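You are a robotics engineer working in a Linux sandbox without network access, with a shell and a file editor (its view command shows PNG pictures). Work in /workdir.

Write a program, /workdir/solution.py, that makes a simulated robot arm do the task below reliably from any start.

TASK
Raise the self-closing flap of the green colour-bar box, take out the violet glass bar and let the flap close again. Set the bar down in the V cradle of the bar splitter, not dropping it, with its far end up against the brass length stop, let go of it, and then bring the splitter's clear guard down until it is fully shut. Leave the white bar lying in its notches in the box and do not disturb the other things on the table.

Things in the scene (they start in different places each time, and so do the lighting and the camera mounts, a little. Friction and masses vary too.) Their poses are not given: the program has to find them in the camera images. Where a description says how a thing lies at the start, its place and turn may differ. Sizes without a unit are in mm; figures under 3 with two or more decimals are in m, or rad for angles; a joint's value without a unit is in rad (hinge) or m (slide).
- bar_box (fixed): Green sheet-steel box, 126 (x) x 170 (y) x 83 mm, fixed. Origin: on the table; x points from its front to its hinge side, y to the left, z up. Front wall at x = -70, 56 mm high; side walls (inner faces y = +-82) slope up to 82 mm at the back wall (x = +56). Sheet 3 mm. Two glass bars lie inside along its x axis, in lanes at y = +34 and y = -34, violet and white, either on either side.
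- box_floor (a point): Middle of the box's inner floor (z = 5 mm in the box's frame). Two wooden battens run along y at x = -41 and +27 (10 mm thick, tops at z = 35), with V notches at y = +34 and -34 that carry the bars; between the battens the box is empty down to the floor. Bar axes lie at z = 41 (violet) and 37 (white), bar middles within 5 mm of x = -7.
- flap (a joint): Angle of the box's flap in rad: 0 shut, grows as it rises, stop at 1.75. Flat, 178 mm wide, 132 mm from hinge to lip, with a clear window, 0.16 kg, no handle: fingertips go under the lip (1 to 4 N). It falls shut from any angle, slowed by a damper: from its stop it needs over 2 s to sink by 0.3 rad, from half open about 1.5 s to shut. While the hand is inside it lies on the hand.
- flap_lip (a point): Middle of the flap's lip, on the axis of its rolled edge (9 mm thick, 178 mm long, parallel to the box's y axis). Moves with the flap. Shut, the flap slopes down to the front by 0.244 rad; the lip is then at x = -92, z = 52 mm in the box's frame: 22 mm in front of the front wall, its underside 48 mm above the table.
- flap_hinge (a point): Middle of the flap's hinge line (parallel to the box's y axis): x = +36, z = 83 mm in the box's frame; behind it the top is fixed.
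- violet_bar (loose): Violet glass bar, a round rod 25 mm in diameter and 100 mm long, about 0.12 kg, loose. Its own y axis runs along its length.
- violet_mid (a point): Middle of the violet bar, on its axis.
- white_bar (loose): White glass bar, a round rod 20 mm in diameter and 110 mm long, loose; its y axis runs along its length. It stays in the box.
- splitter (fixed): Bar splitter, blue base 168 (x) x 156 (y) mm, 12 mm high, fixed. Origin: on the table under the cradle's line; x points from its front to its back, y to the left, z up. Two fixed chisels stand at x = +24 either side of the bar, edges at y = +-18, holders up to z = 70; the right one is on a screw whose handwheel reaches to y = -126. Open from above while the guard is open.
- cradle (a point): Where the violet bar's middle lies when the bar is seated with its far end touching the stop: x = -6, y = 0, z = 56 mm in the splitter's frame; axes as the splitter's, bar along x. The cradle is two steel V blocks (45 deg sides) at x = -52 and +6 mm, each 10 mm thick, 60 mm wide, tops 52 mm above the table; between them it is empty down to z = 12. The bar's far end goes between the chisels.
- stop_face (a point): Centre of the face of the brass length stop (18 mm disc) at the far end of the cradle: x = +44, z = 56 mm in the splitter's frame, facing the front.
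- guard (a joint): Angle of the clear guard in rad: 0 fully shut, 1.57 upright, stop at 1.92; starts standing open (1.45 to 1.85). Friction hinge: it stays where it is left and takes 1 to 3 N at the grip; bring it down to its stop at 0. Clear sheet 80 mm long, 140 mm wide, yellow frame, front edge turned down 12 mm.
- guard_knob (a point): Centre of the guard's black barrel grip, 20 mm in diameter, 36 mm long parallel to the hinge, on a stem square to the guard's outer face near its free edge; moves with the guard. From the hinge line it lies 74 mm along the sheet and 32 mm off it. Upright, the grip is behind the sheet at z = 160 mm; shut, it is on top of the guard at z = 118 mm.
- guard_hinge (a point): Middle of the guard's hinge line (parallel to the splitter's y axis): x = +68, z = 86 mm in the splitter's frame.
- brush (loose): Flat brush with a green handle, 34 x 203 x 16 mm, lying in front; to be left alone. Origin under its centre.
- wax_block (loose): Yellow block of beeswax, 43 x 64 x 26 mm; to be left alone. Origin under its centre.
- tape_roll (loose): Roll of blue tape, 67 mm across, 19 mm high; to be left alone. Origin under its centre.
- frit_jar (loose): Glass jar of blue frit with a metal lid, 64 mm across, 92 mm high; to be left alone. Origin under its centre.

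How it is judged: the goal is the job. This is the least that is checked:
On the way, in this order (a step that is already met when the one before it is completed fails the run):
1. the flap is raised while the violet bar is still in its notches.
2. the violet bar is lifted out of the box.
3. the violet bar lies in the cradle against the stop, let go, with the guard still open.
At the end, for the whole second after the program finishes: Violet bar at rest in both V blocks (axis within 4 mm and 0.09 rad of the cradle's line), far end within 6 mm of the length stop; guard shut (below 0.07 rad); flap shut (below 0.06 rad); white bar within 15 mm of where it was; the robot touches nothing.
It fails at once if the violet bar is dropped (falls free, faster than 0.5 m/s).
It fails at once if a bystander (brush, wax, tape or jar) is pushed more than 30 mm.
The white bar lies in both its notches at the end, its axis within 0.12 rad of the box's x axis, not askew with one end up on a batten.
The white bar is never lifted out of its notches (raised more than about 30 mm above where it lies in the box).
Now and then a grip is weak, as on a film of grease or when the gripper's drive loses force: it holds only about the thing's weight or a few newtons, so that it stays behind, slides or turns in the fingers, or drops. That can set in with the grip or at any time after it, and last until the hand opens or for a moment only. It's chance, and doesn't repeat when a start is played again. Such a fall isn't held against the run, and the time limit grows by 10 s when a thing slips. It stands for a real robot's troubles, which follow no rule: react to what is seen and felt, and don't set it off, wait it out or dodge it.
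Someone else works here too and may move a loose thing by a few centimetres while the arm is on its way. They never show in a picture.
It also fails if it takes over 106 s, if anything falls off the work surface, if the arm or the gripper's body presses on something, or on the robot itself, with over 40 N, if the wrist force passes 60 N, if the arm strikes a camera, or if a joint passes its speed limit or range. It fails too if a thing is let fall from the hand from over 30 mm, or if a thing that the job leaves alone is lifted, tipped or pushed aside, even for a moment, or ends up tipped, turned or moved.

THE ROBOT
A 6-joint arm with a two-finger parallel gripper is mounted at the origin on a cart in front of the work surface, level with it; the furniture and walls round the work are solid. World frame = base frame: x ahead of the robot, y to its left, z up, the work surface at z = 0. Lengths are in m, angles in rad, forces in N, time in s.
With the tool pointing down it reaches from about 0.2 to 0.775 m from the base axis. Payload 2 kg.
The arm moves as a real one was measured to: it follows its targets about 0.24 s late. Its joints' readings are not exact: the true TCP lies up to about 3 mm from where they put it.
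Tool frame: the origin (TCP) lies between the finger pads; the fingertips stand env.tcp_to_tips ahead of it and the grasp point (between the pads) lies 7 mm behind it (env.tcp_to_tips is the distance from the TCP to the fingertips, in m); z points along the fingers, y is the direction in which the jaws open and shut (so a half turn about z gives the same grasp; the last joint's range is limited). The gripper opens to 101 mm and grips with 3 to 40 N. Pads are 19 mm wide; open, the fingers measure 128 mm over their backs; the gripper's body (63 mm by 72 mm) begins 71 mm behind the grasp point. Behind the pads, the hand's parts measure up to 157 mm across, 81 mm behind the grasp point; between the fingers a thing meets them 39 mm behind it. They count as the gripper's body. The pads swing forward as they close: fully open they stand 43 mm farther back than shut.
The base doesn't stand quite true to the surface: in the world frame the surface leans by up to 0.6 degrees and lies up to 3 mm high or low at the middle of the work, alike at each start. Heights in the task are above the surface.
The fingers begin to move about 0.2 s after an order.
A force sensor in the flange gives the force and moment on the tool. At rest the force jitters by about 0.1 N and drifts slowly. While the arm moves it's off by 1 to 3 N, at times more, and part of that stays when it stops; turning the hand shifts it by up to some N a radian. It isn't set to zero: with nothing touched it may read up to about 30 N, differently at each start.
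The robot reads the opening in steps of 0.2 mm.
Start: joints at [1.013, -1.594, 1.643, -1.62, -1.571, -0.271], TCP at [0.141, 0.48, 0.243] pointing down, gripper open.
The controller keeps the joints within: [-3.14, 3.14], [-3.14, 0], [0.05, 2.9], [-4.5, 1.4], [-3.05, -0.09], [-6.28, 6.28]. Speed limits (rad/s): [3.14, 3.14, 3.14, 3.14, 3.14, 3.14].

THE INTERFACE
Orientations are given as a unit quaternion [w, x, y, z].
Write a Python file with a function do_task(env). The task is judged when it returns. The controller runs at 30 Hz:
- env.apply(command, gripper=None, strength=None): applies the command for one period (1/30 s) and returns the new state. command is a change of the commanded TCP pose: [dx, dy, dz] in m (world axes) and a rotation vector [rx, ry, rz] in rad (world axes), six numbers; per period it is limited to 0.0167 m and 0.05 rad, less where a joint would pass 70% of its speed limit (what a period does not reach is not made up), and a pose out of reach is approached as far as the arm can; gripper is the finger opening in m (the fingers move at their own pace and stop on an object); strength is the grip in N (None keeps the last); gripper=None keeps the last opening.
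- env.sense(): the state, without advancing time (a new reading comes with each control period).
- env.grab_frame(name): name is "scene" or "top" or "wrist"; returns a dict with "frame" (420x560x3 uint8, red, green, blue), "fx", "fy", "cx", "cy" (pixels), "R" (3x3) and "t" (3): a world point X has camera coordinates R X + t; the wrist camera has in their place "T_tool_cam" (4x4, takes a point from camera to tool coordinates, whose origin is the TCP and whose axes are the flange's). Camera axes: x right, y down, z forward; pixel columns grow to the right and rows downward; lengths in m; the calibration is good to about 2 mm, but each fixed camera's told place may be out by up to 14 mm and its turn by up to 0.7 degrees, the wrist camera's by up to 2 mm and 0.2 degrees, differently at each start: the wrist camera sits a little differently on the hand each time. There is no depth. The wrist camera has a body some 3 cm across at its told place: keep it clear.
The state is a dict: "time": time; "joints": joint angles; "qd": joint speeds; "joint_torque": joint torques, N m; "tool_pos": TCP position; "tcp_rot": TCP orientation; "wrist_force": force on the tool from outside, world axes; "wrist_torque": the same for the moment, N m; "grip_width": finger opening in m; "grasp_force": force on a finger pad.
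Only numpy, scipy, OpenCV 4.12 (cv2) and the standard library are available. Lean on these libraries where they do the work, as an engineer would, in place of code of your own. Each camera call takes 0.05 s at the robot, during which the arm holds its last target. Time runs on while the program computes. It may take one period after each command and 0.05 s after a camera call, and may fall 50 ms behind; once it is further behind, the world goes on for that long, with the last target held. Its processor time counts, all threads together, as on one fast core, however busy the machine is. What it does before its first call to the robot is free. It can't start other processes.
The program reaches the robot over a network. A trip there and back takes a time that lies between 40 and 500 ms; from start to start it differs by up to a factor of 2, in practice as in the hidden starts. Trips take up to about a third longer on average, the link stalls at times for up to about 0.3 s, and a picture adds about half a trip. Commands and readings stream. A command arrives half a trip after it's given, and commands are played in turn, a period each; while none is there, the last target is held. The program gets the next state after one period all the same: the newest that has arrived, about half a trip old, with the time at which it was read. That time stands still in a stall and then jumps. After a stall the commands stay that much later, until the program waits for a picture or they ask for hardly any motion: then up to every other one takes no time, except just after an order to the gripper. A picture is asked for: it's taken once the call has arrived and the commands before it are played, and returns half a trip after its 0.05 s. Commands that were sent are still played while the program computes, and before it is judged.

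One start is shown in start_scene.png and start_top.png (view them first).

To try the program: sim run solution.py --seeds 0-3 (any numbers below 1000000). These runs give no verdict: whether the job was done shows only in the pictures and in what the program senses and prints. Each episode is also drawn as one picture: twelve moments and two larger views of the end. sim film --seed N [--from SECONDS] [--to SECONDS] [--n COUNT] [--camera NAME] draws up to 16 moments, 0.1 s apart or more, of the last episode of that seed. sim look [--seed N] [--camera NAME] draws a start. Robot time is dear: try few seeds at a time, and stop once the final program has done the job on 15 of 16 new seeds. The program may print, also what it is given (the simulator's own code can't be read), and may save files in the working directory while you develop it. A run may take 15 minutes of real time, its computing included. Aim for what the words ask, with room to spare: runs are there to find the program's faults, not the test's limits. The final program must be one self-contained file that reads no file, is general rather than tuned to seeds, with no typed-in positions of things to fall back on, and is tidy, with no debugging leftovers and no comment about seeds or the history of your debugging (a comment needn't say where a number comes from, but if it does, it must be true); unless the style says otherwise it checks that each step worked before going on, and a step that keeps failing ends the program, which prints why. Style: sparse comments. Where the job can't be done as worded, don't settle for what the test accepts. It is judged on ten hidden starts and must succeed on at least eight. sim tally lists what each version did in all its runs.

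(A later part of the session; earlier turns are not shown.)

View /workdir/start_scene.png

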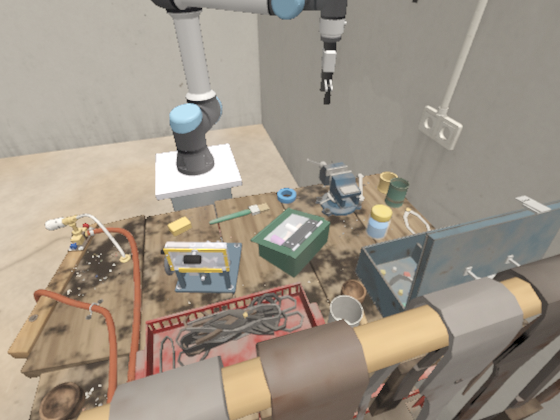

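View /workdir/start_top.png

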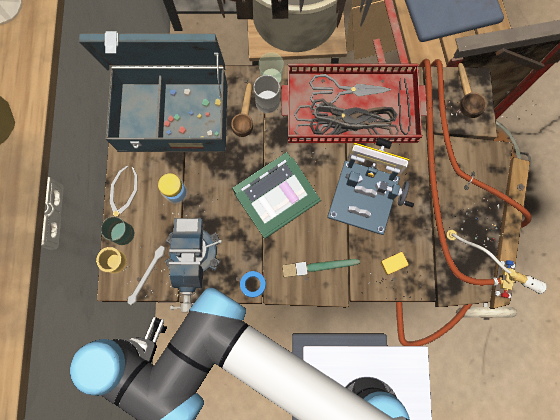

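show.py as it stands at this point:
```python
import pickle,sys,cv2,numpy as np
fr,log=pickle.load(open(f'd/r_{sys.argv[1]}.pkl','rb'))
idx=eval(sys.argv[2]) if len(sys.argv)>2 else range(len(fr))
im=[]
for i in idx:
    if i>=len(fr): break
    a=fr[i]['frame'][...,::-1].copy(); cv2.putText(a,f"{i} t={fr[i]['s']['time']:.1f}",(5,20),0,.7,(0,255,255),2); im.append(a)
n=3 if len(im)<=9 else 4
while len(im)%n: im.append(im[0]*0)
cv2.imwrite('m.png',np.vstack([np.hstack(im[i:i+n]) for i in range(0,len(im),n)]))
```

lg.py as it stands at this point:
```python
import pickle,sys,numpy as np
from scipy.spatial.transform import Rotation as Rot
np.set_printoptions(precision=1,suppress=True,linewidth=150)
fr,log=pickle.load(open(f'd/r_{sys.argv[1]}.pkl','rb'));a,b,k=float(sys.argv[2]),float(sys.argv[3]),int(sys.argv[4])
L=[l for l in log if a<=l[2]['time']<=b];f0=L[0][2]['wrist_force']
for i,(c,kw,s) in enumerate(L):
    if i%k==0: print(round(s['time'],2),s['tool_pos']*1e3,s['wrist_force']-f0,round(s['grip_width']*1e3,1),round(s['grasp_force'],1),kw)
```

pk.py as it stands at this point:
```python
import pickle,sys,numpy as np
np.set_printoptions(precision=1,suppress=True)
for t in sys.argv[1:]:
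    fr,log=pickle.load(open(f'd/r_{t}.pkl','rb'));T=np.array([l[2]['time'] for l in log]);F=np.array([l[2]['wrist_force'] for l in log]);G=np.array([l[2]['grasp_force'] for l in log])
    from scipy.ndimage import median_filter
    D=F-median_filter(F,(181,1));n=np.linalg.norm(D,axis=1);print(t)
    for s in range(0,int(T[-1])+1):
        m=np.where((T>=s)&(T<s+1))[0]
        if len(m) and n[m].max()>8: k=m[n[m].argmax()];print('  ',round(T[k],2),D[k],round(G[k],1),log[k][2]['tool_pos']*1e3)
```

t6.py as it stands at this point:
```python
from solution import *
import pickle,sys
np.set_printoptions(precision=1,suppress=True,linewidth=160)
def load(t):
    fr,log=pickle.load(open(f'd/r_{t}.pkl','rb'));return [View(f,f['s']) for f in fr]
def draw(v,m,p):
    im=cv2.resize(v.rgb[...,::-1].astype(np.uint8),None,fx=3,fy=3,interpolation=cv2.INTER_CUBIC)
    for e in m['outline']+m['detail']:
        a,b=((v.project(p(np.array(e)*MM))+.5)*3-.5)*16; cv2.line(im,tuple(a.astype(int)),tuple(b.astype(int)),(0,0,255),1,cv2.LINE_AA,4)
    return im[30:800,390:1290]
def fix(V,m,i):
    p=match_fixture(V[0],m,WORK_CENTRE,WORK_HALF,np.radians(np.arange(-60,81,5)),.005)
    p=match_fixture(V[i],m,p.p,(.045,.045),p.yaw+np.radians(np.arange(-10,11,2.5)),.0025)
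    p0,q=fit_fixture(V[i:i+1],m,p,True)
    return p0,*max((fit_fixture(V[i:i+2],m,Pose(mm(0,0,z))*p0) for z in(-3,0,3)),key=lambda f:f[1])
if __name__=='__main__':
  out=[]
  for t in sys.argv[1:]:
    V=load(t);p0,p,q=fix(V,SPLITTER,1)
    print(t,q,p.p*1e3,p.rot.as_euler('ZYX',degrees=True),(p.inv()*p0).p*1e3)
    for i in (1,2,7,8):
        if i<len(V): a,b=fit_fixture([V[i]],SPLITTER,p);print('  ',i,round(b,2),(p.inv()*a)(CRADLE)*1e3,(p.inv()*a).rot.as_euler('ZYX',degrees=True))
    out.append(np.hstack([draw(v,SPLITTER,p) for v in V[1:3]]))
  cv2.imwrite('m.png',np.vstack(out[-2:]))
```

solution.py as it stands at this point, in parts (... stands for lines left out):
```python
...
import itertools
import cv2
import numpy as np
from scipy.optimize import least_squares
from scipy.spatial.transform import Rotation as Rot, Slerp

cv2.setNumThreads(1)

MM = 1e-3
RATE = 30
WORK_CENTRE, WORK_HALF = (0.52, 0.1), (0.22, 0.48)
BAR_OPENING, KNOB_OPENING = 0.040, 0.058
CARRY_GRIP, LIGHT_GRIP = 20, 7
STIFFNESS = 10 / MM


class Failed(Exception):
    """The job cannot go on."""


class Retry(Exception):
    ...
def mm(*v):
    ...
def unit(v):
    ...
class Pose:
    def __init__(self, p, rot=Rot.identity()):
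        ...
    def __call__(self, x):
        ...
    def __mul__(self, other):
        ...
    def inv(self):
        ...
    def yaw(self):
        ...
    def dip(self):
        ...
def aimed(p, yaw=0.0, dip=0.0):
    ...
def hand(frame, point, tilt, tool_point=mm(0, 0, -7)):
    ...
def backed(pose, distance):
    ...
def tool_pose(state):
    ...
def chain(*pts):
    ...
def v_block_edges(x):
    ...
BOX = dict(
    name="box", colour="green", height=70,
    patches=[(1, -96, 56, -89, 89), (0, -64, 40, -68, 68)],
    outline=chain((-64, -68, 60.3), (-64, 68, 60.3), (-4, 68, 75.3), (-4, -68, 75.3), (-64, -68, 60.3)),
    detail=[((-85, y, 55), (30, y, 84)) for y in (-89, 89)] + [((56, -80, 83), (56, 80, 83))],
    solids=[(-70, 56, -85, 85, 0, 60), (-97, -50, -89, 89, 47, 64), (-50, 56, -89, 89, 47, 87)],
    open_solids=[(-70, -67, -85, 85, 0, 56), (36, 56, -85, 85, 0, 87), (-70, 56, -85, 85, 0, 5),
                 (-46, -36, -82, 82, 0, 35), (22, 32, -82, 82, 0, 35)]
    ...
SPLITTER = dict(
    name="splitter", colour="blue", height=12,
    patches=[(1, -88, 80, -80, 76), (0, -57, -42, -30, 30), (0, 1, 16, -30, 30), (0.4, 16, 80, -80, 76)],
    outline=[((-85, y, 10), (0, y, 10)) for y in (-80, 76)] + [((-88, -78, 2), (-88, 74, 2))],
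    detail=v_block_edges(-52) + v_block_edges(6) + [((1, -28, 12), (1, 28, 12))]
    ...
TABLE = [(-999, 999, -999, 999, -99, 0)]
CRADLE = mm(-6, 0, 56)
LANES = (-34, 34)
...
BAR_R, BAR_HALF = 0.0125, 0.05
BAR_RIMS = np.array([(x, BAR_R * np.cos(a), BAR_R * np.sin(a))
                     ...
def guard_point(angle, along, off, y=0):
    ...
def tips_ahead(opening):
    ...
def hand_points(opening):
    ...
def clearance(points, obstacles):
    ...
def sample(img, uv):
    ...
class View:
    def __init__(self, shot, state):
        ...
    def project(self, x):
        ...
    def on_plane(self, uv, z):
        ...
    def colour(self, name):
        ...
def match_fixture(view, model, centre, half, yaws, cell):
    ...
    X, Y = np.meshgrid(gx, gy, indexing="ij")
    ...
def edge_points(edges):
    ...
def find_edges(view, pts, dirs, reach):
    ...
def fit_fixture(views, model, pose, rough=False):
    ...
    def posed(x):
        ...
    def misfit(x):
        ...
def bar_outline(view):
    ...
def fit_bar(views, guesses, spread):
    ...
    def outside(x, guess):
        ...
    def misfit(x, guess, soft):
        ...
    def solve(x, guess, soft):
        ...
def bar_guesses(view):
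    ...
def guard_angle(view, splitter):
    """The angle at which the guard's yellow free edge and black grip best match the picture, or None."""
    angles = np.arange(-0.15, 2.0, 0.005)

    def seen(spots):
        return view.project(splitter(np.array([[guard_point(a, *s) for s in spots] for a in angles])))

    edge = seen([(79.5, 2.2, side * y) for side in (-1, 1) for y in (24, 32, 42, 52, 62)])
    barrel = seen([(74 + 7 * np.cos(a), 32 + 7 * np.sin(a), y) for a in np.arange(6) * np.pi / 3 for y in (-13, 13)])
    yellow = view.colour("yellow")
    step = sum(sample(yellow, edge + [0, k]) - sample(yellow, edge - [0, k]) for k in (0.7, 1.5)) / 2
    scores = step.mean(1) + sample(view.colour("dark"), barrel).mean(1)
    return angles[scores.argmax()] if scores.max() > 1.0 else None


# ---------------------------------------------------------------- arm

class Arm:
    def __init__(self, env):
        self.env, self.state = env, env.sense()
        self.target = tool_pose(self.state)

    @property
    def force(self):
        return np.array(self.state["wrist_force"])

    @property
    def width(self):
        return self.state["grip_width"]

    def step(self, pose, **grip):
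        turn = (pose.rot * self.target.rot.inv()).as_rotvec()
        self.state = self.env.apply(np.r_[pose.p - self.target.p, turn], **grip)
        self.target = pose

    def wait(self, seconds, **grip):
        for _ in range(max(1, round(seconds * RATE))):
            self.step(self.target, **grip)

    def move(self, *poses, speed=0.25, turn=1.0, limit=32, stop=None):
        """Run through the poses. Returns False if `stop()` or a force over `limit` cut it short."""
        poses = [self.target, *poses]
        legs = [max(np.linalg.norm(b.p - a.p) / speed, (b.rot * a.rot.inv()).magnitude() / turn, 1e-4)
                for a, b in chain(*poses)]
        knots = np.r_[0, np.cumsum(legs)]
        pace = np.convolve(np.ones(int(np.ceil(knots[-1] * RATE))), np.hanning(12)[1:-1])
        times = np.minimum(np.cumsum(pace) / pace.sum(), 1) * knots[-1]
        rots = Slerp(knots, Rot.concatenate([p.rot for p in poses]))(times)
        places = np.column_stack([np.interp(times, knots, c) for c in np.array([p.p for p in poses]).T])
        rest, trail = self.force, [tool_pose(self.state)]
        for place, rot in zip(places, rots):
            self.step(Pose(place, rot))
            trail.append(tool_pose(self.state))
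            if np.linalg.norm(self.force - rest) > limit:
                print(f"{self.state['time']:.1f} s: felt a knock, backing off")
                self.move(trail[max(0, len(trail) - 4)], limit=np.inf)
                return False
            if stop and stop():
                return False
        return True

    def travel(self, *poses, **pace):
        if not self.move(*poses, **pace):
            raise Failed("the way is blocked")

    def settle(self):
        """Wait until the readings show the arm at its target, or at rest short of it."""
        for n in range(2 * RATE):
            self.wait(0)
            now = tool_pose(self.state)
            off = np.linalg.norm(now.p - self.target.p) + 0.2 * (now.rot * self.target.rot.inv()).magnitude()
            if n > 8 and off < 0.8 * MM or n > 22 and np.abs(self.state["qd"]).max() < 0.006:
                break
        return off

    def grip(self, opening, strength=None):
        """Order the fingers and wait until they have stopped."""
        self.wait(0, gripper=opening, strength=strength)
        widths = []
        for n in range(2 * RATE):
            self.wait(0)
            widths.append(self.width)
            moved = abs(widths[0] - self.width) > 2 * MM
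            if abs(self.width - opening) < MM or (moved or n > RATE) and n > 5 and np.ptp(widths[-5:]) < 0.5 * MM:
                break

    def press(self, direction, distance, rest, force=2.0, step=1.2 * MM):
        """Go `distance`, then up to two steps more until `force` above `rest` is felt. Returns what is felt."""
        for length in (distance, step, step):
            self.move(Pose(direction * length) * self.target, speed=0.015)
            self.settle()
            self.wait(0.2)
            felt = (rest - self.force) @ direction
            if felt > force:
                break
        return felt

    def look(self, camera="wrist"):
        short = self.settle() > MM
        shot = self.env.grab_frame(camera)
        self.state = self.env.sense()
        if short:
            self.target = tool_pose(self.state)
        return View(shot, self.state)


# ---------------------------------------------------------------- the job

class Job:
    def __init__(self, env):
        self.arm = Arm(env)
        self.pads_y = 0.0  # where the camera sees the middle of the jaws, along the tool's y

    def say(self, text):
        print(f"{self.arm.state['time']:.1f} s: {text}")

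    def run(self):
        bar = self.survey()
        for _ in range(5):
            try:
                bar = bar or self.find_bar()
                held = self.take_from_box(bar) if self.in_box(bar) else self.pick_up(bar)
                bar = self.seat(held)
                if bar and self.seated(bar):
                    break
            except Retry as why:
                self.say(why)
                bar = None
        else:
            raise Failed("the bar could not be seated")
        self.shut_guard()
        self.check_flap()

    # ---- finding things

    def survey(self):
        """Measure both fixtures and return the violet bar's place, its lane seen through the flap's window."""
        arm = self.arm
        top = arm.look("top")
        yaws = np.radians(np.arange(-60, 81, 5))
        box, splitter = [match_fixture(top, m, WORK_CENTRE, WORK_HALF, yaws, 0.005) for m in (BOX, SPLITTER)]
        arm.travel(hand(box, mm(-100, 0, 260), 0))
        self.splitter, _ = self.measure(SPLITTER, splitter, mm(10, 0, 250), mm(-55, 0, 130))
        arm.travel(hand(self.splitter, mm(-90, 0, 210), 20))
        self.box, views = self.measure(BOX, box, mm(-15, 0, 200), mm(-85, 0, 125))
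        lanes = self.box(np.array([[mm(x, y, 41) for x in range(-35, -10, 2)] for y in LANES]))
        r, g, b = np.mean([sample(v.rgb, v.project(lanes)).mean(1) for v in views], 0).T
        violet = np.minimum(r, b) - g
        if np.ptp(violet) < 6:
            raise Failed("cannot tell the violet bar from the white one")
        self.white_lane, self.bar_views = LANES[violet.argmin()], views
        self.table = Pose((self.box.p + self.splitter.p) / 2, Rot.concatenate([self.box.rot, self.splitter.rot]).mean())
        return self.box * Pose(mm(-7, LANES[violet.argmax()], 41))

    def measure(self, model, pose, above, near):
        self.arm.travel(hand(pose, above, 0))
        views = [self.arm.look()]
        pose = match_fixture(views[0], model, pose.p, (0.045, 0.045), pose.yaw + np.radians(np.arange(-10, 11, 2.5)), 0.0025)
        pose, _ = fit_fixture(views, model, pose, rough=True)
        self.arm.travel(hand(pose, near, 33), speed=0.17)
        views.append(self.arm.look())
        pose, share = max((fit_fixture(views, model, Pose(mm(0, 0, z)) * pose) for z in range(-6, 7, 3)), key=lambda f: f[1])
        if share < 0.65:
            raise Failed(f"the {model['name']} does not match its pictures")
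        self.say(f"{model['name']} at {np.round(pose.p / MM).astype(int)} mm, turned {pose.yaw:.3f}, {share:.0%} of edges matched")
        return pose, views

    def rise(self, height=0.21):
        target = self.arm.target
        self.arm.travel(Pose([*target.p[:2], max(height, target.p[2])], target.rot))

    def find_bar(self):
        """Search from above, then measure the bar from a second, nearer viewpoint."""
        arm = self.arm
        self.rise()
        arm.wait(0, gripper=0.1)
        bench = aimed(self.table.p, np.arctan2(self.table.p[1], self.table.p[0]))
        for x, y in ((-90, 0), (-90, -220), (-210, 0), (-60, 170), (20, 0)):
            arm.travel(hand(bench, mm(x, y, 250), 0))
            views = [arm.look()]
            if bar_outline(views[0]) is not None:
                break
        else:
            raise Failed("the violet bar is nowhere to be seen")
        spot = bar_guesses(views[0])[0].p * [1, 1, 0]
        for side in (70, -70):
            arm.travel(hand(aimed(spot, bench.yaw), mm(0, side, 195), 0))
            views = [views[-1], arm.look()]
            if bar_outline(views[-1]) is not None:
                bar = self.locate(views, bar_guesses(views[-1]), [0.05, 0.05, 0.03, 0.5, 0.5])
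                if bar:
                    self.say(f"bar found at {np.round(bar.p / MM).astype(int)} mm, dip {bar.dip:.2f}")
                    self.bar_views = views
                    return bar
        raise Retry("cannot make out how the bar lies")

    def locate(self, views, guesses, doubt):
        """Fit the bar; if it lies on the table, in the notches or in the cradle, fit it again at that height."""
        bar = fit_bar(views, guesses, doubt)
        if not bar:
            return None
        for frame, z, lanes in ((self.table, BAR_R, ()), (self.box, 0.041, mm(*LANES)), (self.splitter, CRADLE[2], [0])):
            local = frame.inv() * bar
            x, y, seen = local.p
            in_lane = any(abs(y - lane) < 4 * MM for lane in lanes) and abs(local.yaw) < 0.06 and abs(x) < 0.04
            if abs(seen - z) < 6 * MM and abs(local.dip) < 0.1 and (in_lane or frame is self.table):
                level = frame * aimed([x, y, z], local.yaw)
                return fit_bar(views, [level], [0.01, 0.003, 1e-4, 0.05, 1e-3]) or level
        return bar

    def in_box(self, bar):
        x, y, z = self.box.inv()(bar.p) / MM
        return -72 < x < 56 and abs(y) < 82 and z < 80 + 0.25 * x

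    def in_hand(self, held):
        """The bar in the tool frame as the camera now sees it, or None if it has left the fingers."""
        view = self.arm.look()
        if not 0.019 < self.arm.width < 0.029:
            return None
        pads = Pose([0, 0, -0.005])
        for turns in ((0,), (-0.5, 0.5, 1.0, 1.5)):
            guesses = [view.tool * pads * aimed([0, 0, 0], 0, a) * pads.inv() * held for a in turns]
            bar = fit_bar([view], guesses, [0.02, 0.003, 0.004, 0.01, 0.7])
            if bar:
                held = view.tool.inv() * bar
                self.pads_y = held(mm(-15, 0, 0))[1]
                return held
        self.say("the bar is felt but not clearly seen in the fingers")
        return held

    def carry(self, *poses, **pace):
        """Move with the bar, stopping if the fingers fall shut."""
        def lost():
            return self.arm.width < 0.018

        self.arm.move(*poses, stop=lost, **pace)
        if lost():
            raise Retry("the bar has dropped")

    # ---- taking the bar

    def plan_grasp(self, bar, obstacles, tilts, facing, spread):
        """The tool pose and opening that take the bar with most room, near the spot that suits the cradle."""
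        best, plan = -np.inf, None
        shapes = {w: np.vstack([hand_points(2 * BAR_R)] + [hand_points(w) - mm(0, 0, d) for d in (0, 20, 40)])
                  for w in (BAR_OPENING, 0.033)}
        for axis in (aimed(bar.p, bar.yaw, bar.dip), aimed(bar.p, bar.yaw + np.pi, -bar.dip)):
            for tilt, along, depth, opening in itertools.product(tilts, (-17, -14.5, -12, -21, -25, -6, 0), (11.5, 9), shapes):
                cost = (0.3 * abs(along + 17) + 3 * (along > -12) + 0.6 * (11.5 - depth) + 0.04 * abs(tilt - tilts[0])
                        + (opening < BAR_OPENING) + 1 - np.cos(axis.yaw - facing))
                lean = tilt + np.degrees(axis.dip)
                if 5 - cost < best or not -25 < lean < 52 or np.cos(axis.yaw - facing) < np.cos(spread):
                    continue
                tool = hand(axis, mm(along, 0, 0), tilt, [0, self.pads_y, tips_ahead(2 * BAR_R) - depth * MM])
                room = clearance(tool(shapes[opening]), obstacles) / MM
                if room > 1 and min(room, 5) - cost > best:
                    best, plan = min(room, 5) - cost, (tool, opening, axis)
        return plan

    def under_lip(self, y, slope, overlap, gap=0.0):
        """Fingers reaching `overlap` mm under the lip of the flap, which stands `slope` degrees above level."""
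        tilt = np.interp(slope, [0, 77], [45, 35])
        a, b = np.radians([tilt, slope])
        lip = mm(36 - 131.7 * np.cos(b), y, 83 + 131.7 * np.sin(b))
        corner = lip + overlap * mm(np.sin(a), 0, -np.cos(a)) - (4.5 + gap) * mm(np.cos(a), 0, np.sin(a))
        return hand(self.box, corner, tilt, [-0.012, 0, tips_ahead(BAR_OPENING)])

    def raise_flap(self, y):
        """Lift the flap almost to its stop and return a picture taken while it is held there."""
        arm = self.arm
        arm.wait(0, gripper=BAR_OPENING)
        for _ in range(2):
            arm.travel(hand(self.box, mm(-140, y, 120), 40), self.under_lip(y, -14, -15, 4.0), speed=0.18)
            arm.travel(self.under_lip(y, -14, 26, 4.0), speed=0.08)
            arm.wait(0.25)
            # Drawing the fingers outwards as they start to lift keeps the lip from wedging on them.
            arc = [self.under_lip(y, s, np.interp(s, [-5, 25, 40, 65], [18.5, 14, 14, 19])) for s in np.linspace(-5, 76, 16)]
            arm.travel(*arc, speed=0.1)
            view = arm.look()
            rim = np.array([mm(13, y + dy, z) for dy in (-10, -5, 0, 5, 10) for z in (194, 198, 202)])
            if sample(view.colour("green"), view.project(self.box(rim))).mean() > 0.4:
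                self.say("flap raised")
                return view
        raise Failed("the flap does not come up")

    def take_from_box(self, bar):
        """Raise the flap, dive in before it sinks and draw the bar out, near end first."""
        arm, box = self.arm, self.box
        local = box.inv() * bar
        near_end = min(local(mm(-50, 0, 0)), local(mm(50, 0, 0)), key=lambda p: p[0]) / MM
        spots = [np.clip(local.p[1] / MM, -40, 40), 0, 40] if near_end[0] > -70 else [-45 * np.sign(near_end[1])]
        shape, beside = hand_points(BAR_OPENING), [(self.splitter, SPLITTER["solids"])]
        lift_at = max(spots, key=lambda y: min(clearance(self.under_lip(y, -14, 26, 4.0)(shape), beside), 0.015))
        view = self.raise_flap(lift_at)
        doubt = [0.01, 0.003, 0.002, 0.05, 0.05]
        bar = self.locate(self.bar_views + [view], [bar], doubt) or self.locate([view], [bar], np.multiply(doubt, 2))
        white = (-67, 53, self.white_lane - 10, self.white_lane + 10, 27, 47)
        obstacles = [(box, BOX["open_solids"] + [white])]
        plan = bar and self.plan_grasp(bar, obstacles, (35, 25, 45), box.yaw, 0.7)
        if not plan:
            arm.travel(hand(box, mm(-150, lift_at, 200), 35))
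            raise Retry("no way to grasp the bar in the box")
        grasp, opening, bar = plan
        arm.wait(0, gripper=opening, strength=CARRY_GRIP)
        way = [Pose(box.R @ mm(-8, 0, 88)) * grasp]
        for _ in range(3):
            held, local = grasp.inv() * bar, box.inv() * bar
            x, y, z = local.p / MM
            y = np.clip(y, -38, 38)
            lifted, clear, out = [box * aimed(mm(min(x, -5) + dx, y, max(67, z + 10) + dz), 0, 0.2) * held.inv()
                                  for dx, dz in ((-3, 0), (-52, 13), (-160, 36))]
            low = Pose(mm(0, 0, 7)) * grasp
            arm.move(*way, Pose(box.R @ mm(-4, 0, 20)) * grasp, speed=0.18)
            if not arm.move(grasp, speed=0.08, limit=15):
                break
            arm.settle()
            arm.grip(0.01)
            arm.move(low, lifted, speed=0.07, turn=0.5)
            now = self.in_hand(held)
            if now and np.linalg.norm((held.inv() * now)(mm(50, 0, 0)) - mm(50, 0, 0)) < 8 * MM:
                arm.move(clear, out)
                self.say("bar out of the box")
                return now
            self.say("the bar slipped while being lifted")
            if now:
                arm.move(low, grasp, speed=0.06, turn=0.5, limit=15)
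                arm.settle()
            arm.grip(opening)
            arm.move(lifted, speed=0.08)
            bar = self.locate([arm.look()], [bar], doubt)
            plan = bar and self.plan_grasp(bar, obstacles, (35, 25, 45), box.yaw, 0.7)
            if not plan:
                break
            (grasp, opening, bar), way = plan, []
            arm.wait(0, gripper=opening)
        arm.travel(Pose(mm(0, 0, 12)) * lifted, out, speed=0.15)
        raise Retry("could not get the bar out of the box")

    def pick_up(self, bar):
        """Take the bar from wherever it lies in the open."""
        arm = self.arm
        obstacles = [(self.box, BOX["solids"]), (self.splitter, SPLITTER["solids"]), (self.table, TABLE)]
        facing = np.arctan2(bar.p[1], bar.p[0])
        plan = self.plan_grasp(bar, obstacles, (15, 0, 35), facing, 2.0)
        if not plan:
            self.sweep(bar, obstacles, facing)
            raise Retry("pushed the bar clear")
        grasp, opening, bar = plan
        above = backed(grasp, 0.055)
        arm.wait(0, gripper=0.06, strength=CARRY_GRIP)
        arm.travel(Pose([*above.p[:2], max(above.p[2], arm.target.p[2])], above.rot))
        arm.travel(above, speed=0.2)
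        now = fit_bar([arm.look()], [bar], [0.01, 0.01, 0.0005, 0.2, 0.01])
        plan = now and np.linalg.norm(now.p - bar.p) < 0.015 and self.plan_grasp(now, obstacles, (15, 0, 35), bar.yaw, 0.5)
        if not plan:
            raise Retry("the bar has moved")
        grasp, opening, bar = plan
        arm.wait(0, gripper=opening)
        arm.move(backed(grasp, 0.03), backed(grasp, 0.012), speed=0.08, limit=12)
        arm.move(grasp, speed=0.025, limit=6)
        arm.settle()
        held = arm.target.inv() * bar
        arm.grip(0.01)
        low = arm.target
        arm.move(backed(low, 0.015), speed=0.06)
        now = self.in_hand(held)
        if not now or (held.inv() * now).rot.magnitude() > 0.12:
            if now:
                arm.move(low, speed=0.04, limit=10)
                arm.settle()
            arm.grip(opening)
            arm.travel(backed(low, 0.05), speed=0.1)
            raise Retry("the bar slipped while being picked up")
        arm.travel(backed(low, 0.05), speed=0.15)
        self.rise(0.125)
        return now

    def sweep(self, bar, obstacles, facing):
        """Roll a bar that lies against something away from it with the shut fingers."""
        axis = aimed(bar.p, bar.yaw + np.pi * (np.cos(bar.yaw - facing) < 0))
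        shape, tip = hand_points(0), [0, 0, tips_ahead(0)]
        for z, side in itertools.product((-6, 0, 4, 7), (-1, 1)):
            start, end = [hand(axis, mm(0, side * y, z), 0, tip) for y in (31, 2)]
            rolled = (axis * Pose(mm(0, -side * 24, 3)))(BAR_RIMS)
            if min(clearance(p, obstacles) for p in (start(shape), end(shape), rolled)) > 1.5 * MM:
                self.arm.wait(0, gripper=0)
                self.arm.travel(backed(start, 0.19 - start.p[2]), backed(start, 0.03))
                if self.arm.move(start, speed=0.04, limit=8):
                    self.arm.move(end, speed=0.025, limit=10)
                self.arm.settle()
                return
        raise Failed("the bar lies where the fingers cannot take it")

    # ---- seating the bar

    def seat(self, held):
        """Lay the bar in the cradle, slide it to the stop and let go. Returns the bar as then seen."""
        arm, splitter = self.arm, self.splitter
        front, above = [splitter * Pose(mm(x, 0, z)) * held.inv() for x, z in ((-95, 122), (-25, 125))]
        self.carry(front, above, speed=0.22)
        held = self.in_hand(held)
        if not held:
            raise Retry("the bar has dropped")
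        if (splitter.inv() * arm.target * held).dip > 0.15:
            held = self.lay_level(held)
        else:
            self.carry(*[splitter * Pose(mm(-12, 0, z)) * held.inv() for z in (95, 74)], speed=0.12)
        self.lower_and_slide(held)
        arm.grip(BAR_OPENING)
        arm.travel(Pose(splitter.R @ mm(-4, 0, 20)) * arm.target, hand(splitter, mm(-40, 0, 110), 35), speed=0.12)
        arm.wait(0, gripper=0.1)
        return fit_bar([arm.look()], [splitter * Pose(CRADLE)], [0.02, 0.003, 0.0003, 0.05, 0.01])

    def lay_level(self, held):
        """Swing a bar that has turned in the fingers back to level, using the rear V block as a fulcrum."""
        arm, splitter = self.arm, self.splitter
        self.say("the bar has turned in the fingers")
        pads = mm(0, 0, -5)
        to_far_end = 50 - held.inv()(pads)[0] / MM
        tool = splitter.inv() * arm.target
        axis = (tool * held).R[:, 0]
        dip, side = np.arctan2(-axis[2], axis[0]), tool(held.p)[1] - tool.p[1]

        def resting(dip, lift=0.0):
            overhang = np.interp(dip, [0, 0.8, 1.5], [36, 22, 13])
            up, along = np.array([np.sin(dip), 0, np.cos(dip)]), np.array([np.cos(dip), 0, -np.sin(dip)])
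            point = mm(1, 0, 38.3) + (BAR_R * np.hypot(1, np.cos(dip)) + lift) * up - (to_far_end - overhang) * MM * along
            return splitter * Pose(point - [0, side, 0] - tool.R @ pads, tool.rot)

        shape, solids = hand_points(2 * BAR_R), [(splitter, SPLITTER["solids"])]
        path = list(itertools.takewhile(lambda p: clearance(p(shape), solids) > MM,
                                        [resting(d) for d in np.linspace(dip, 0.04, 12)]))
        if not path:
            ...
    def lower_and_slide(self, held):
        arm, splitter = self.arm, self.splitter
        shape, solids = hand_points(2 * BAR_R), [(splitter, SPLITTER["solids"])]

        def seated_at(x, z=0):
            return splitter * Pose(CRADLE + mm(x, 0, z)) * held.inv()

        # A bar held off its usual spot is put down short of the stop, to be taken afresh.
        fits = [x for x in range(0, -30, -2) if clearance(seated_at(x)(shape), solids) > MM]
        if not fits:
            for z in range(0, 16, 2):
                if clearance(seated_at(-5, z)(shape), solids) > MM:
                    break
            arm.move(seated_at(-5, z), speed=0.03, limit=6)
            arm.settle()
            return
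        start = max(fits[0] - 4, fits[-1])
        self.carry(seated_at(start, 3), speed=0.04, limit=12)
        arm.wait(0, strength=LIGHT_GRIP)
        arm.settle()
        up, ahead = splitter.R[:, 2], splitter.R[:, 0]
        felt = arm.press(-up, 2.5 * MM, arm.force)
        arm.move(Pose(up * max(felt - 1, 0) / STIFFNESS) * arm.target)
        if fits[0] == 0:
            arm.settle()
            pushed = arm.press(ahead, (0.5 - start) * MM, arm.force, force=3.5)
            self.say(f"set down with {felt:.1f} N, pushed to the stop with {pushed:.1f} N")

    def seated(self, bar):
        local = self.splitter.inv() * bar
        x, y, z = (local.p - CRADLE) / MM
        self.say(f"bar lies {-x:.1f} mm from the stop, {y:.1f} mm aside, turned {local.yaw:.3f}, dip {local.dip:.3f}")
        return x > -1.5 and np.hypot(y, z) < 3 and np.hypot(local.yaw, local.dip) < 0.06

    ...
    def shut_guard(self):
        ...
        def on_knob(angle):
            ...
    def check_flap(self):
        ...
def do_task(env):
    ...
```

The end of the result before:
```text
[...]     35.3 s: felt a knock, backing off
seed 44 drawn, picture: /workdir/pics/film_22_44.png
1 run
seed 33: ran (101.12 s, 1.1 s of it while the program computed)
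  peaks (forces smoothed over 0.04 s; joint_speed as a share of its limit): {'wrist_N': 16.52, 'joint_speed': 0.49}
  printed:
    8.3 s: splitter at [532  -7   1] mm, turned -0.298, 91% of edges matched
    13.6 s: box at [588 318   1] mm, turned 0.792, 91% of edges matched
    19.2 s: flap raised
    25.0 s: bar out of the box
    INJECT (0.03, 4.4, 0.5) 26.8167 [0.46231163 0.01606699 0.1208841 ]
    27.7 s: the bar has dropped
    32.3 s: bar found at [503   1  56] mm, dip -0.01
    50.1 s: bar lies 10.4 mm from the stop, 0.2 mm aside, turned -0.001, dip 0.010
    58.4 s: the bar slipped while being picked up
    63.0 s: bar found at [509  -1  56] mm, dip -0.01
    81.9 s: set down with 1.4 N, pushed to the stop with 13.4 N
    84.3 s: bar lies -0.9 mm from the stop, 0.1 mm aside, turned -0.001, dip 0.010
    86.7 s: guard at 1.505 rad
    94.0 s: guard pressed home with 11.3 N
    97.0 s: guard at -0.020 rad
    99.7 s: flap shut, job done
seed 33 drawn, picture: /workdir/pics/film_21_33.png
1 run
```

```bash
cd /workdir; python3 show.py G "range(6,12)"; cp m.png m2.png; python3 show.py H "range(6,12)"; python3 lg.py H 33 36 3; python3 pk.py G I; python3 lg.py I 32 50 15
```

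View /workdir/m2.png

View /workdir/pics/film_22_44.png

```text
33.01 [492.8  96.8 179.2] [0. 0. 0.] -0.0 0.0 {}
33.11 [492.5  94.7 162.2] [-0.7  0.7 -1. ] -0.0 0.0 {}
33.2 [492.5  93.7 143. ] [ 0.8  0.6 -1.7] -0.0 0.0 {}
33.31 [492.6  93.2 117.9] [-0.8  0.1 -1.8] -0.0 0.0 {}
33.4 [492.5  93.   96.2] [-0.1  0.7 -1.7] -0.0 0.0 {}
33.51 [492.1  92.9  74. ] [-0.  -0.6 -2.2] -0.0 0.0 {}
33.6 [491.6  92.9  61.7] [-0.4 -0.2 -1.9] -0.0 0.0 {}
33.71 [491.4  92.9  53.9] [-0.3  0.2 -1.1] -0.0 0.0 {}
33.8 [491.3  92.9  50.3] [ 0.1  0.3 -1.3] -0.0 0.0 {}
33.91 [491.2  92.9  46.8] [-0.3  0.4 -1.3] -0.0 0.0 {}
34.01 [491.2  92.9  43.3] [-0.4  0.1 -1.3] -0.0 0.0 {}
34.11 [491.2  92.9  39.7] [-0.1  0.1 -1.3] -0.0 0.0 {}
34.21 [491.2  92.9  35.9] [ 0.4  0.2 -1.3] -0.0 0.0 {}
34.31 [491.2  92.9  32. ] [ 0.1  0.6 -1.8] -0.0 0.0 {}
34.41 [491.2  92.9  28.2] [ 0.4  0.4 -1.1] -0.0 0.0 {}
34.51 [491.2  92.9  24.4] [-0.1  0.4 -1.6] -0.0 0.0 {}
34.61 [491.1  92.9  21.5] [-0.2  0.4 -1.7] -0.0 0.0 {}
34.71 [491.1  92.9  19.6] [ 0.1  0.6 -1.4] -0.0 0.0 {}
34.81 [491.2  92.9  18.7] [-0.4  0.5 -1.4] -0.0 0.0 {}
34.9 [491.6  92.6  18.3] [-0.1  0.4 -1.5] -0.0 0.0 {}
35.01 [492.8  91.7  18.1] [ 0.2  0.4 -1.9] -0.0 0.0 {}
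35.1 [494.1  90.7  18. ] [ 0.2  0.6 -1.6] -0.0 0.0 {}
35.21 [496.1  89.3  17.9] [-0.2  0.5 -1.9] -0.0 0.1 {}
35.31 [497.6  88.2  17.8] [-7.6  3.8  4.3] -0.0 4.2 {}
35.41 [498.5  87.5  17.5] [-20.7   9.8  15.4] 0.0 11.5 {}
G
   21.32 [-8.1  5.5  5.3] 4.5 [534.  296.1  37.3]
   44.25 [ -4.4 -10.4   3.2] 10.6 [617.3 -99.8 147.6]
   48.95 [-3.8  2.1  7.6] 9.7 [506.1 -46.8 108. ]
   49.52 [-4.3  2.3  9.1] 9.6 [506.1 -46.8 108. ]
I
   22.12 [-1.8 -6.8  7.5] 19.4 [599.3 279.5  37.7]
   38.14 [-5.2  5.5 10.5] 18.8 [504.3   0.4  51.5]
   54.38 [-5.4  4.6  9.6] 18.8 [499.7   1.9  51.8]
   68.53 [-5.4  5.  10. ] 18.8 [498.3   2.3  51.5]
   81.44 [-12.8   2.9   8.8] 9.7 [515.6  -3.2  51.9]
   82.21 [-12.8   2.8   8.4] 9.6 [515.7  -3.2  51.9]
   93.42 [-3.4  1.2 13.1] 8.9 [525.3  -5.9 108.2]
   94.36 [-2.2  0.9 13.5] 8.8 [525.3  -5.9 108.1]
32.62 [498.4  54.1 188. ] [0. 0. 0.] 100.1 0.0 {'gripper': 0.06, 'strength': 20}
32.99 [498.4  54.  188. ] [-0.  -0.   0.1] 99.2 0.0 {}
33.62 [491.8  30.2 188. ] [ 0.3 -0.4  0.7] 59.9 0.0 {}
34.13 [484.8   6.5 186.2] [-0.7  0.3  0.5] 59.9 0.0 {}
34.63 [484.8   5.1 121.5] [-0.4  1.6 -0.7] 59.9 0.0 {}
35.61 [484.3   5.3 104.8] [-1.2 -0.1  0.3] 59.9 0.0 {}
36.09 [486.1   4.9 101.7] [-1.  -0.1  0.7] 40.0 0.0 {}
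36.6 [498.8   1.8  72.1] [-1.1  0.3 -0.4] 40.0 0.0 {}
37.11 [502.    0.9  60.3] [-0.7  0.1  0.4] 40.0 0.0 {}
37.61 [504.1   0.3  52.1] [-0.8  0.1 -0. ] 40.0 0.0 {}
38.11 [504.3   0.2  51.5] [-0.6  0.3  0.2] 27.5 0.0 {}
38.6 [504.3   0.5  51.6] [-3.3  2.6  4.1] 24.0 17.6 {}
39.11 [501.3   1.1  62.8] [-0.6  0.8 -1.6] 24.0 17.8 {}
39.93 [500.5   1.4  65.8] [-0.7  0.4 -2.1] 24.0 17.8 {}
40.43 [495.1   3.   88.5] [-1.2  0.3 -1.4] 24.0 17.8 {}
40.94 [492.3   3.9 117. ] [-1.   0.2 -0.8] 24.0 17.8 {}
41.43 [459.2  14.3 120.7] [-2.6  0.9 -1.9] 24.0 17.8 {}
41.94 [501.4   1.3 121.8] [-0.5  0.5 -1.3] 24.0 17.8 {}
42.77 [506.9  -0.3 121.9] [-0.9  0.3 -1.6] 24.0 17.8 {}
43.27 [513.7  -2.5 106.3] [-0.9 -0.3 -0.6] 24.0 17.8 {}
43.76 [519.3  -4.4  73.3] [-1.4  0.6 -0.7] 24.0 17.8 {}
44.27 [516.5  -3.6  59.2] [-1.1 -0.  -1.4] 24.4 8.7 {}
44.76 [515.8  -3.4  56.4] [-0.9  0.1 -1.3] 24.4 8.7 {}
45.26 [515.7  -3.4  54.3] [-0.6 -0.5 -1. ] 24.4 8.7 {}
45.76 [515.8  -3.4  53.8] [-0.7 -0.1 -1. ] 24.4 8.7 {}
46.27 [515.8  -3.4  52.8] [-1.   0.3 -1.5] 24.4 8.7 {}
46.77 [515.8  -3.4  52.6] [-0.8  0.3 -1.1] 24.4 8.7 {}
47.27 [516.   -3.3  51.8] [-2.   2.1  3.1] 24.4 9.1 {}
47.77 [516.   -3.3  51.8] [-1.6  2.   2.7] 24.4 9.1 {}
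48.27 [515.9  -3.5  52. ] [-0.8  0.3  0. ] 40.0 0.0 {}
48.77 [514.6  -3.1  57.9] [-0.6 -0.2 -0.3] 40.0 0.0 {}
49.27 [501.    2.7  96.1] [-2.   0.3  0.2] 40.0 0.0 {}
```

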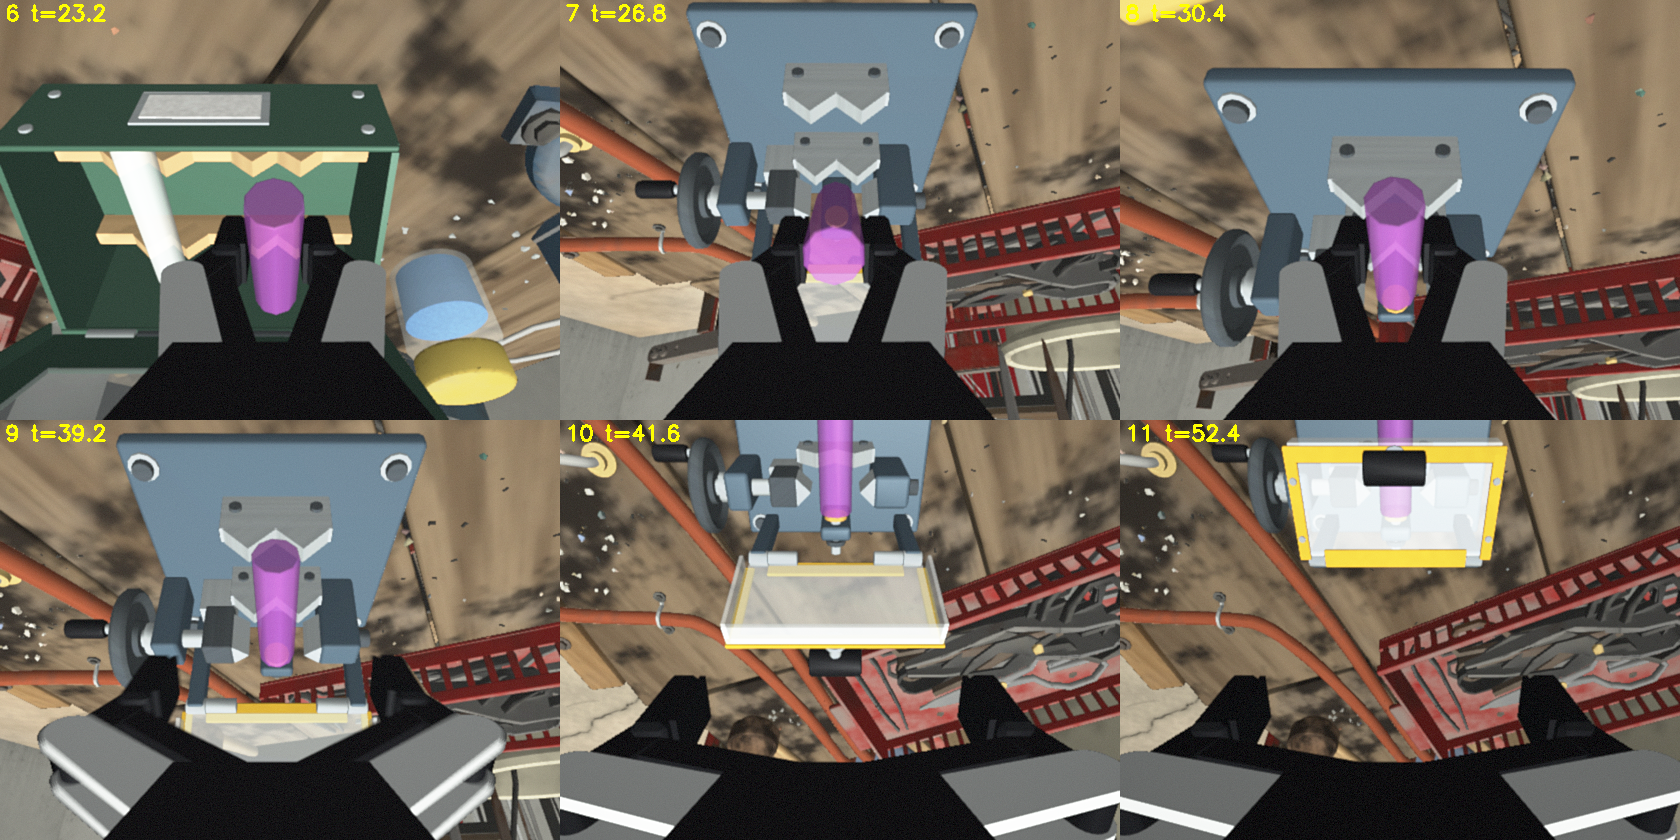

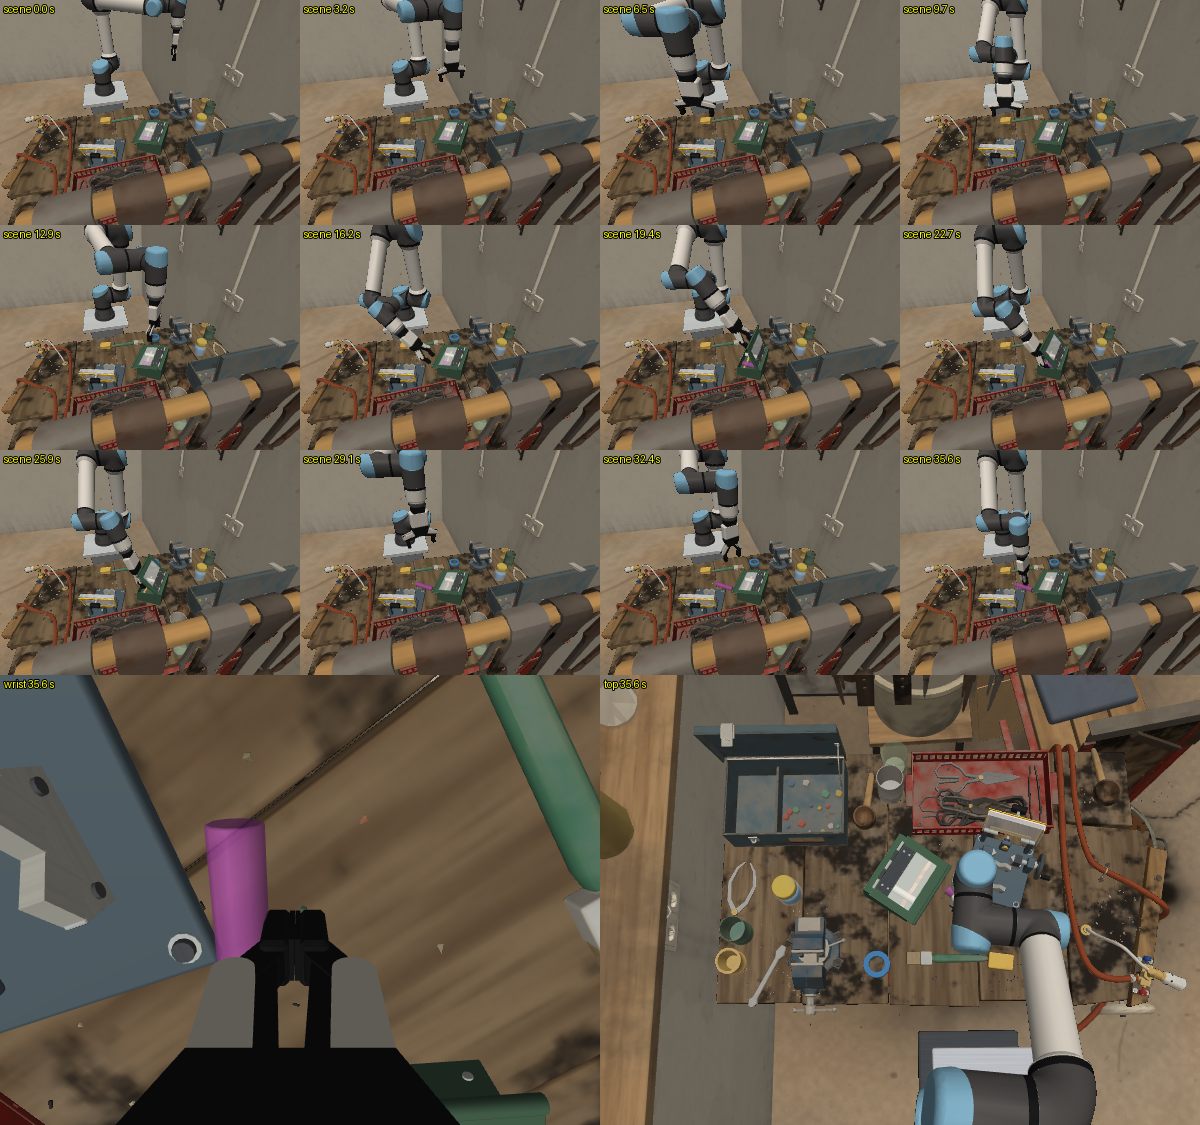

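```bash
cd /workdir; python3 - <<'E'
exec(open('ed.py').read())
rep('''                held = self.take_from_box(bar) if self.in_box(bar) else self.pick_up(bar)
                bar = self.seat(held)
''','''                if self.in_cradle(bar):
                    self.slide_home(bar)
                else:
                    self.seat(self.take_from_box(bar) if self.in_box(bar) else self.pick_up(bar))
                bar = self.let_go()
''')
rep('''    def in_hand(self, held):''','''    def in_cradle(self, bar):
        local = self.splitter.inv() * bar
        x, y, z = (local.p - CRADLE) / MM
        return x > -40 and np.hypot(y, z) < 3 and np.hypot(local.yaw, local.dip) < 0.06

    def in_hand(self, held):''')
rep("return x > -1.5 and np.hypot(y, z) < 3 and np.hypot(local.yaw, local.dip) < 0.06","return x > -1.5 and self.in_cradle(bar)")
rep("        x, y, z = (local.p - CRADLE) / MM\n        self.say","        x, y, _ = (local.p - CRADLE) / MM\n        self.say")
rep('''"""Lay the bar in the cradle, slide it to the stop and let go. Returns the bar as then seen."""''','''"""Lay the bar in the cradle and slide it to the stop."""''')
rep('''        self.lower_and_slide(held)
        arm.grip(BAR_OPENING)
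''','''        self.lower_and_slide(held)

    def slide_home(self, bar):
        """Work a bar that lies short in the cradle up to the stop, in strokes that fit between the V blocks."""
        arm, splitter = self.arm, self.splitter
        gap = CRADLE[0] - splitter.inv()(bar.p)[0]
        start = hand(splitter, mm(-32, 0, 56), 35, [0, self.pads_y, -0.004])
        strokes = max(1, int(np.ceil(gap / 0.014)))
        arm.wait(0, gripper=BAR_OPENING)
        arm.travel(hand(splitter, mm(-45, 0, 110), 35), Pose(mm(0, 0, 20)) * start, speed=0.15)
        for left in reversed(range(strokes)):
            arm.travel(start, speed=0.05)
            arm.settle()
            arm.grip(0.01, LIGHT_GRIP)
            if left:
                arm.move(Pose(splitter.R[:, 0] * gap / strokes) * start, speed=0.03)
                arm.settle()
                arm.grip(BAR_OPENING)
        pushed = arm.press(splitter.R[:, 0], gap / strokes + 1.5 * MM, arm.force, force=3.5)
        self.say(f"slid to the stop with {pushed:.1f} N")

    def let_go(self):
        """Open, draw back and return the bar as it is then seen in the cradle, or None."""
        arm, splitter = self.arm, self.splitter
        arm.grip(BAR_OPENING)
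''')
rep("put down short of the stop, to be taken afresh.","put down short of the stop, to be slid home afterwards.")
rep('''        facing = np.arctan2(bar.p[1], bar.p[0])
        plan = self.plan_grasp(bar, obstacles, (15, 0, 35), facing, 2.0)''','''        facing = (np.arctan2(self.table.p[1], self.table.p[0]) + self.splitter.yaw) / 2
        plan = self.plan_grasp(bar, obstacles, (15, 0, 35), facing, 2.5)''')
a=s.index("        shape, tip = hand_points(0)");b=s.index("                self.arm.wait(0, gripper=0)")
s=s[:a]+'''        shape, tip = hand_points(0), [0, self.pads_y, tips_ahead(0)]
        skin = np.vstack([BAR_RIMS * [k, 1, 1] for k in np.linspace(0, 1, 13)])
        for z, side in itertools.product((-6, 0, 4, 7), (-1, 1)):
            start, end = [hand(axis, mm(0, side * y, z), 0, tip) for y in (31, 5)]
            swept = [start(shape), end(shape)] + [axis(skin + mm(0, -side * y, 4)) for y in (8, 16, 26)]
            if min(clearance(p, obstacles) for p in swept) > 1.5 * MM:
'''+s[b:]
rep('''                self.arm.travel(backed(start, 0.19 - start.p[2]), backed(start, 0.03))
                if self.arm.move(start, speed=0.04, limit=8):
                    self.arm.move(end, speed=0.025, limit=10)''','''                self.arm.travel(backed(start, 0.19 - start.p[2]), backed(start, 0.03))
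                if self.arm.move(start, speed=0.025, limit=6):
                    self.arm.move(end, speed=0.01, limit=5)''')
save()
E
cat > t13.py <<'E'
from t6 import *
V=load('H');p0,sp,q=fix(V,SPLITTER,1);b0,box,qb=fix(V,BOX,3)
class FA:
    def __getattr__(s,n): return lambda *a,**k: print('   ',n,[ (sp.inv()(x.p)*1e3) for x in a if isinstance(x,Pose)]) or True
J=Job.__new__(Job);J.box,J.splitter,J.pads_y,J.arm=box,sp,0,FA();J.table=Pose((box.p+sp.p)/2,Rot.concatenate([box.rot,sp.rot]).mean())
obs=[(box,BOX['solids']),(sp,SPLITTER['solids']),(J.table,TABLE)]
bar=J.locate(V[-2:],bar_guesses(V[-1]),[.05,.05,.03,.5,.5]);print((sp.inv()*bar).p*1e3,(sp.inv()*bar).yaw)
def on(p,yaw):
    x,y,_=J.table.inv()(p);return aimed(J.table([x,y,BAR_R]),yaw)
for b in [bar,on(sp(mm(-30,89,0)),sp.yaw),on(sp(mm(-30,100,0)),sp.yaw),on(sp(mm(-101,0,0)),sp.yaw+1.57),on(box(mm(-84,0,0)),box.yaw+1.57),on(box(mm(-122,-30,0)),box.yaw),aimed(sp(mm(-72,0,24.5)),sp.yaw+1.57),aimed(sp(mm(-40,50,24.5)),sp.yaw)]:
    r=J.plan_grasp(b,obs,(15,0,35),0,2.5);print(r and ((r[2].inv()*r[0]).p*1e3,round(np.degrees(r[0].dip)),r[1],round(r[2].yaw,2)))
    if not r:
        try: J.sweep(b,obs,0)
        except Failed as e: print('   ',e)
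E
python3 t13.py
```

```text
[-107.7   66.6   13.2] 1.231964105482107
None
    wait []
    travel [array([-75.6,  55.9, 188.7]), array([-77.7,  56.2,  56.7])]
    move [array([-78.2,  56.3,  26.7])]
    move [array([-102.7,   64.9,   27.1])]
    settle []
None
    wait []
    travel [array([-27.2,  57.5, 188. ]), array([-29.2,  57.8,  56.9])]
    move [array([-29.7,  57.9,  26.9])]
    move [array([-29.7,  83.9,  27. ])]
    settle []
None
    the bar lies where the fingers cannot take it
None
    the bar lies where the fingers cannot take it
None
    the bar lies where the fingers cannot take it
(array([-12.,   0.,  -2.]), 0, 0.04, np.float64(1.01))
None
    the bar lies where the fingers cannot take it
None
    the bar lies where the fingers cannot take it
```

```bash
cd /workdir; python3 - <<'E'
exec(open('ed.py').read())
a=s.index("    def sweep(");b=s.index("    # ---- seating the bar")
s=s[:a]+'''    def sweep(self, bar, obstacles, facing):
        """Push a bar that lies against something, with the shut fingers, to where it can be grasped."""
        arm, shape, tip = self.arm, hand_points(0), [0, self.pads_y, tips_ahead(0)]
        skin = bar(np.vstack([BAR_RIMS * [k, 1, 1] for k in np.linspace(0, 1, 13)]))
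        for length, quarter in itertools.product((0.025, 0.05), (1, 3, 0, 2)):
            heading = bar.yaw + quarter * np.pi / 2
            way = aimed(bar.p, heading).R[:, 0]
            if min(clearance(skin + way * d + mm(0, 0, 4), obstacles) for d in np.arange(0.006, length + 0.01, 0.006)) < MM:
                continue
            behind = (BAR_R if quarter % 2 else BAR_HALF) + 0.0125
            frame = aimed(bar.p - way * behind, heading + np.pi * (np.cos(heading - facing) < 0))
            strokes = [[Pose(way * d) * hand(frame, mm(0, 0, z), 0, tip) for d in np.linspace(0, length + 0.003, 5)]
                       for z in (-6, 0, 4, 7)]
            stroke = next((s for s in strokes if min(clearance(p(shape), obstacles) for p in s) > 1.5 * MM), None)
            if stroke and self.plan_grasp(Pose(way * length) * bar, obstacles, OPEN_TILTS, facing, 2.5):
                arm.wait(0, gripper=0)
                arm.travel(backed(stroke[0], 0.19 - stroke[0].p[2]), backed(stroke[0], 0.03))
                if arm.move(stroke[0], speed=0.025, limit=6):
                    arm.move(stroke[-1], speed=0.012, limit=5)
                arm.settle()
                return
        raise Failed("the bar lies where the fingers cannot take it")

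'''+s[b:]
rep("(15, 0, 35)","OPEN_TILTS",2);rep("(35, 25, 45)","BOX_TILTS",2)
rep("CARRY_GRIP, LIGHT_GRIP = 20, 7\n","CARRY_GRIP, LIGHT_GRIP = 20, 7\nBOX_TILTS, OPEN_TILTS = (35, 25, 45), (15, 0, 35)\n")
save()
E
python3 t13.py; sed -i "s/V=load('H')/V=load('I')/; s/^bar=J.locate.*//; s/for b in \[bar,/for b in [/" t13.py; echo; python3 t13.py
```

```text
[-107.7   66.6   13.2] 1.231964105482107
None
    wait []
    travel [array([-81.3,  57.9, 188.8]), array([-83.4,  58.2,  56.8])]
    move [array([-83.9,  58.3,  26.8])]
    move [array([-110.3,   67.6,   27.2])]
    settle []
None
    the bar lies where the fingers cannot take it
None
    the bar lies where the fingers cannot take it
None
    wait []
    travel [array([-73.2,  -0.5, 188.6]), array([-75.3,  -0.2,  56.4])]
    move [array([-75.7,  -0.1,  26.4])]
    move [array([-103.7,   -0.1,   26.8])]
    settle []
None
    the bar lies where the fingers cannot take it
(array([-12.,   0.,  -2.]), 0, 0.04, np.float64(1.01))
None
    wait []
    travel [array([-69.5, -62.9, 188.4]), array([-71.5, -62.6,  58.4])]
    move [array([-72. , -62.5,  28.4])]
    move [array([-72. , -34.5,  28.4])]
    settle []
None
    the bar lies where the fingers cannot take it

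None
    wait []
    travel [array([-28.5,  63.1, 190. ]), array([-29.6,  63.7,  56.9])]
    move [array([-29.9,  63.9,  26.9])]
    move [array([-29.9,  91.9,  27.1])]
    settle []
None
    wait []
    travel [array([-28.5,  74.1, 190.1]), array([-29.6,  74.7,  56.9])]
    move [array([-29.9,  74.9,  26.9])]
    move [array([-29.9, 102.9,  27.1])]
    settle []
None
    wait []
    travel [array([-74.5,  -1. , 190.1]), array([-75.6,  -0.3,  56.7])]
    move [array([-75.9,  -0.1,  26.7])]
    move [array([-103.9,   -0.1,   26.9])]
    settle []
None
    the bar lies where the fingers cannot take it
(array([-17.,  -0.,  -2.]), 0, 0.04, np.float64(0.79))
None
    wait []
    travel [array([-70.7, -63.3, 189.7]), array([-71.8, -62.7,  58.2])]
    move [array([-72. , -62.5,  28.2])]
    move [array([-72. , -34.5,  28.3])]
    settle []
None
    the bar lies where the fingers cannot take it
```

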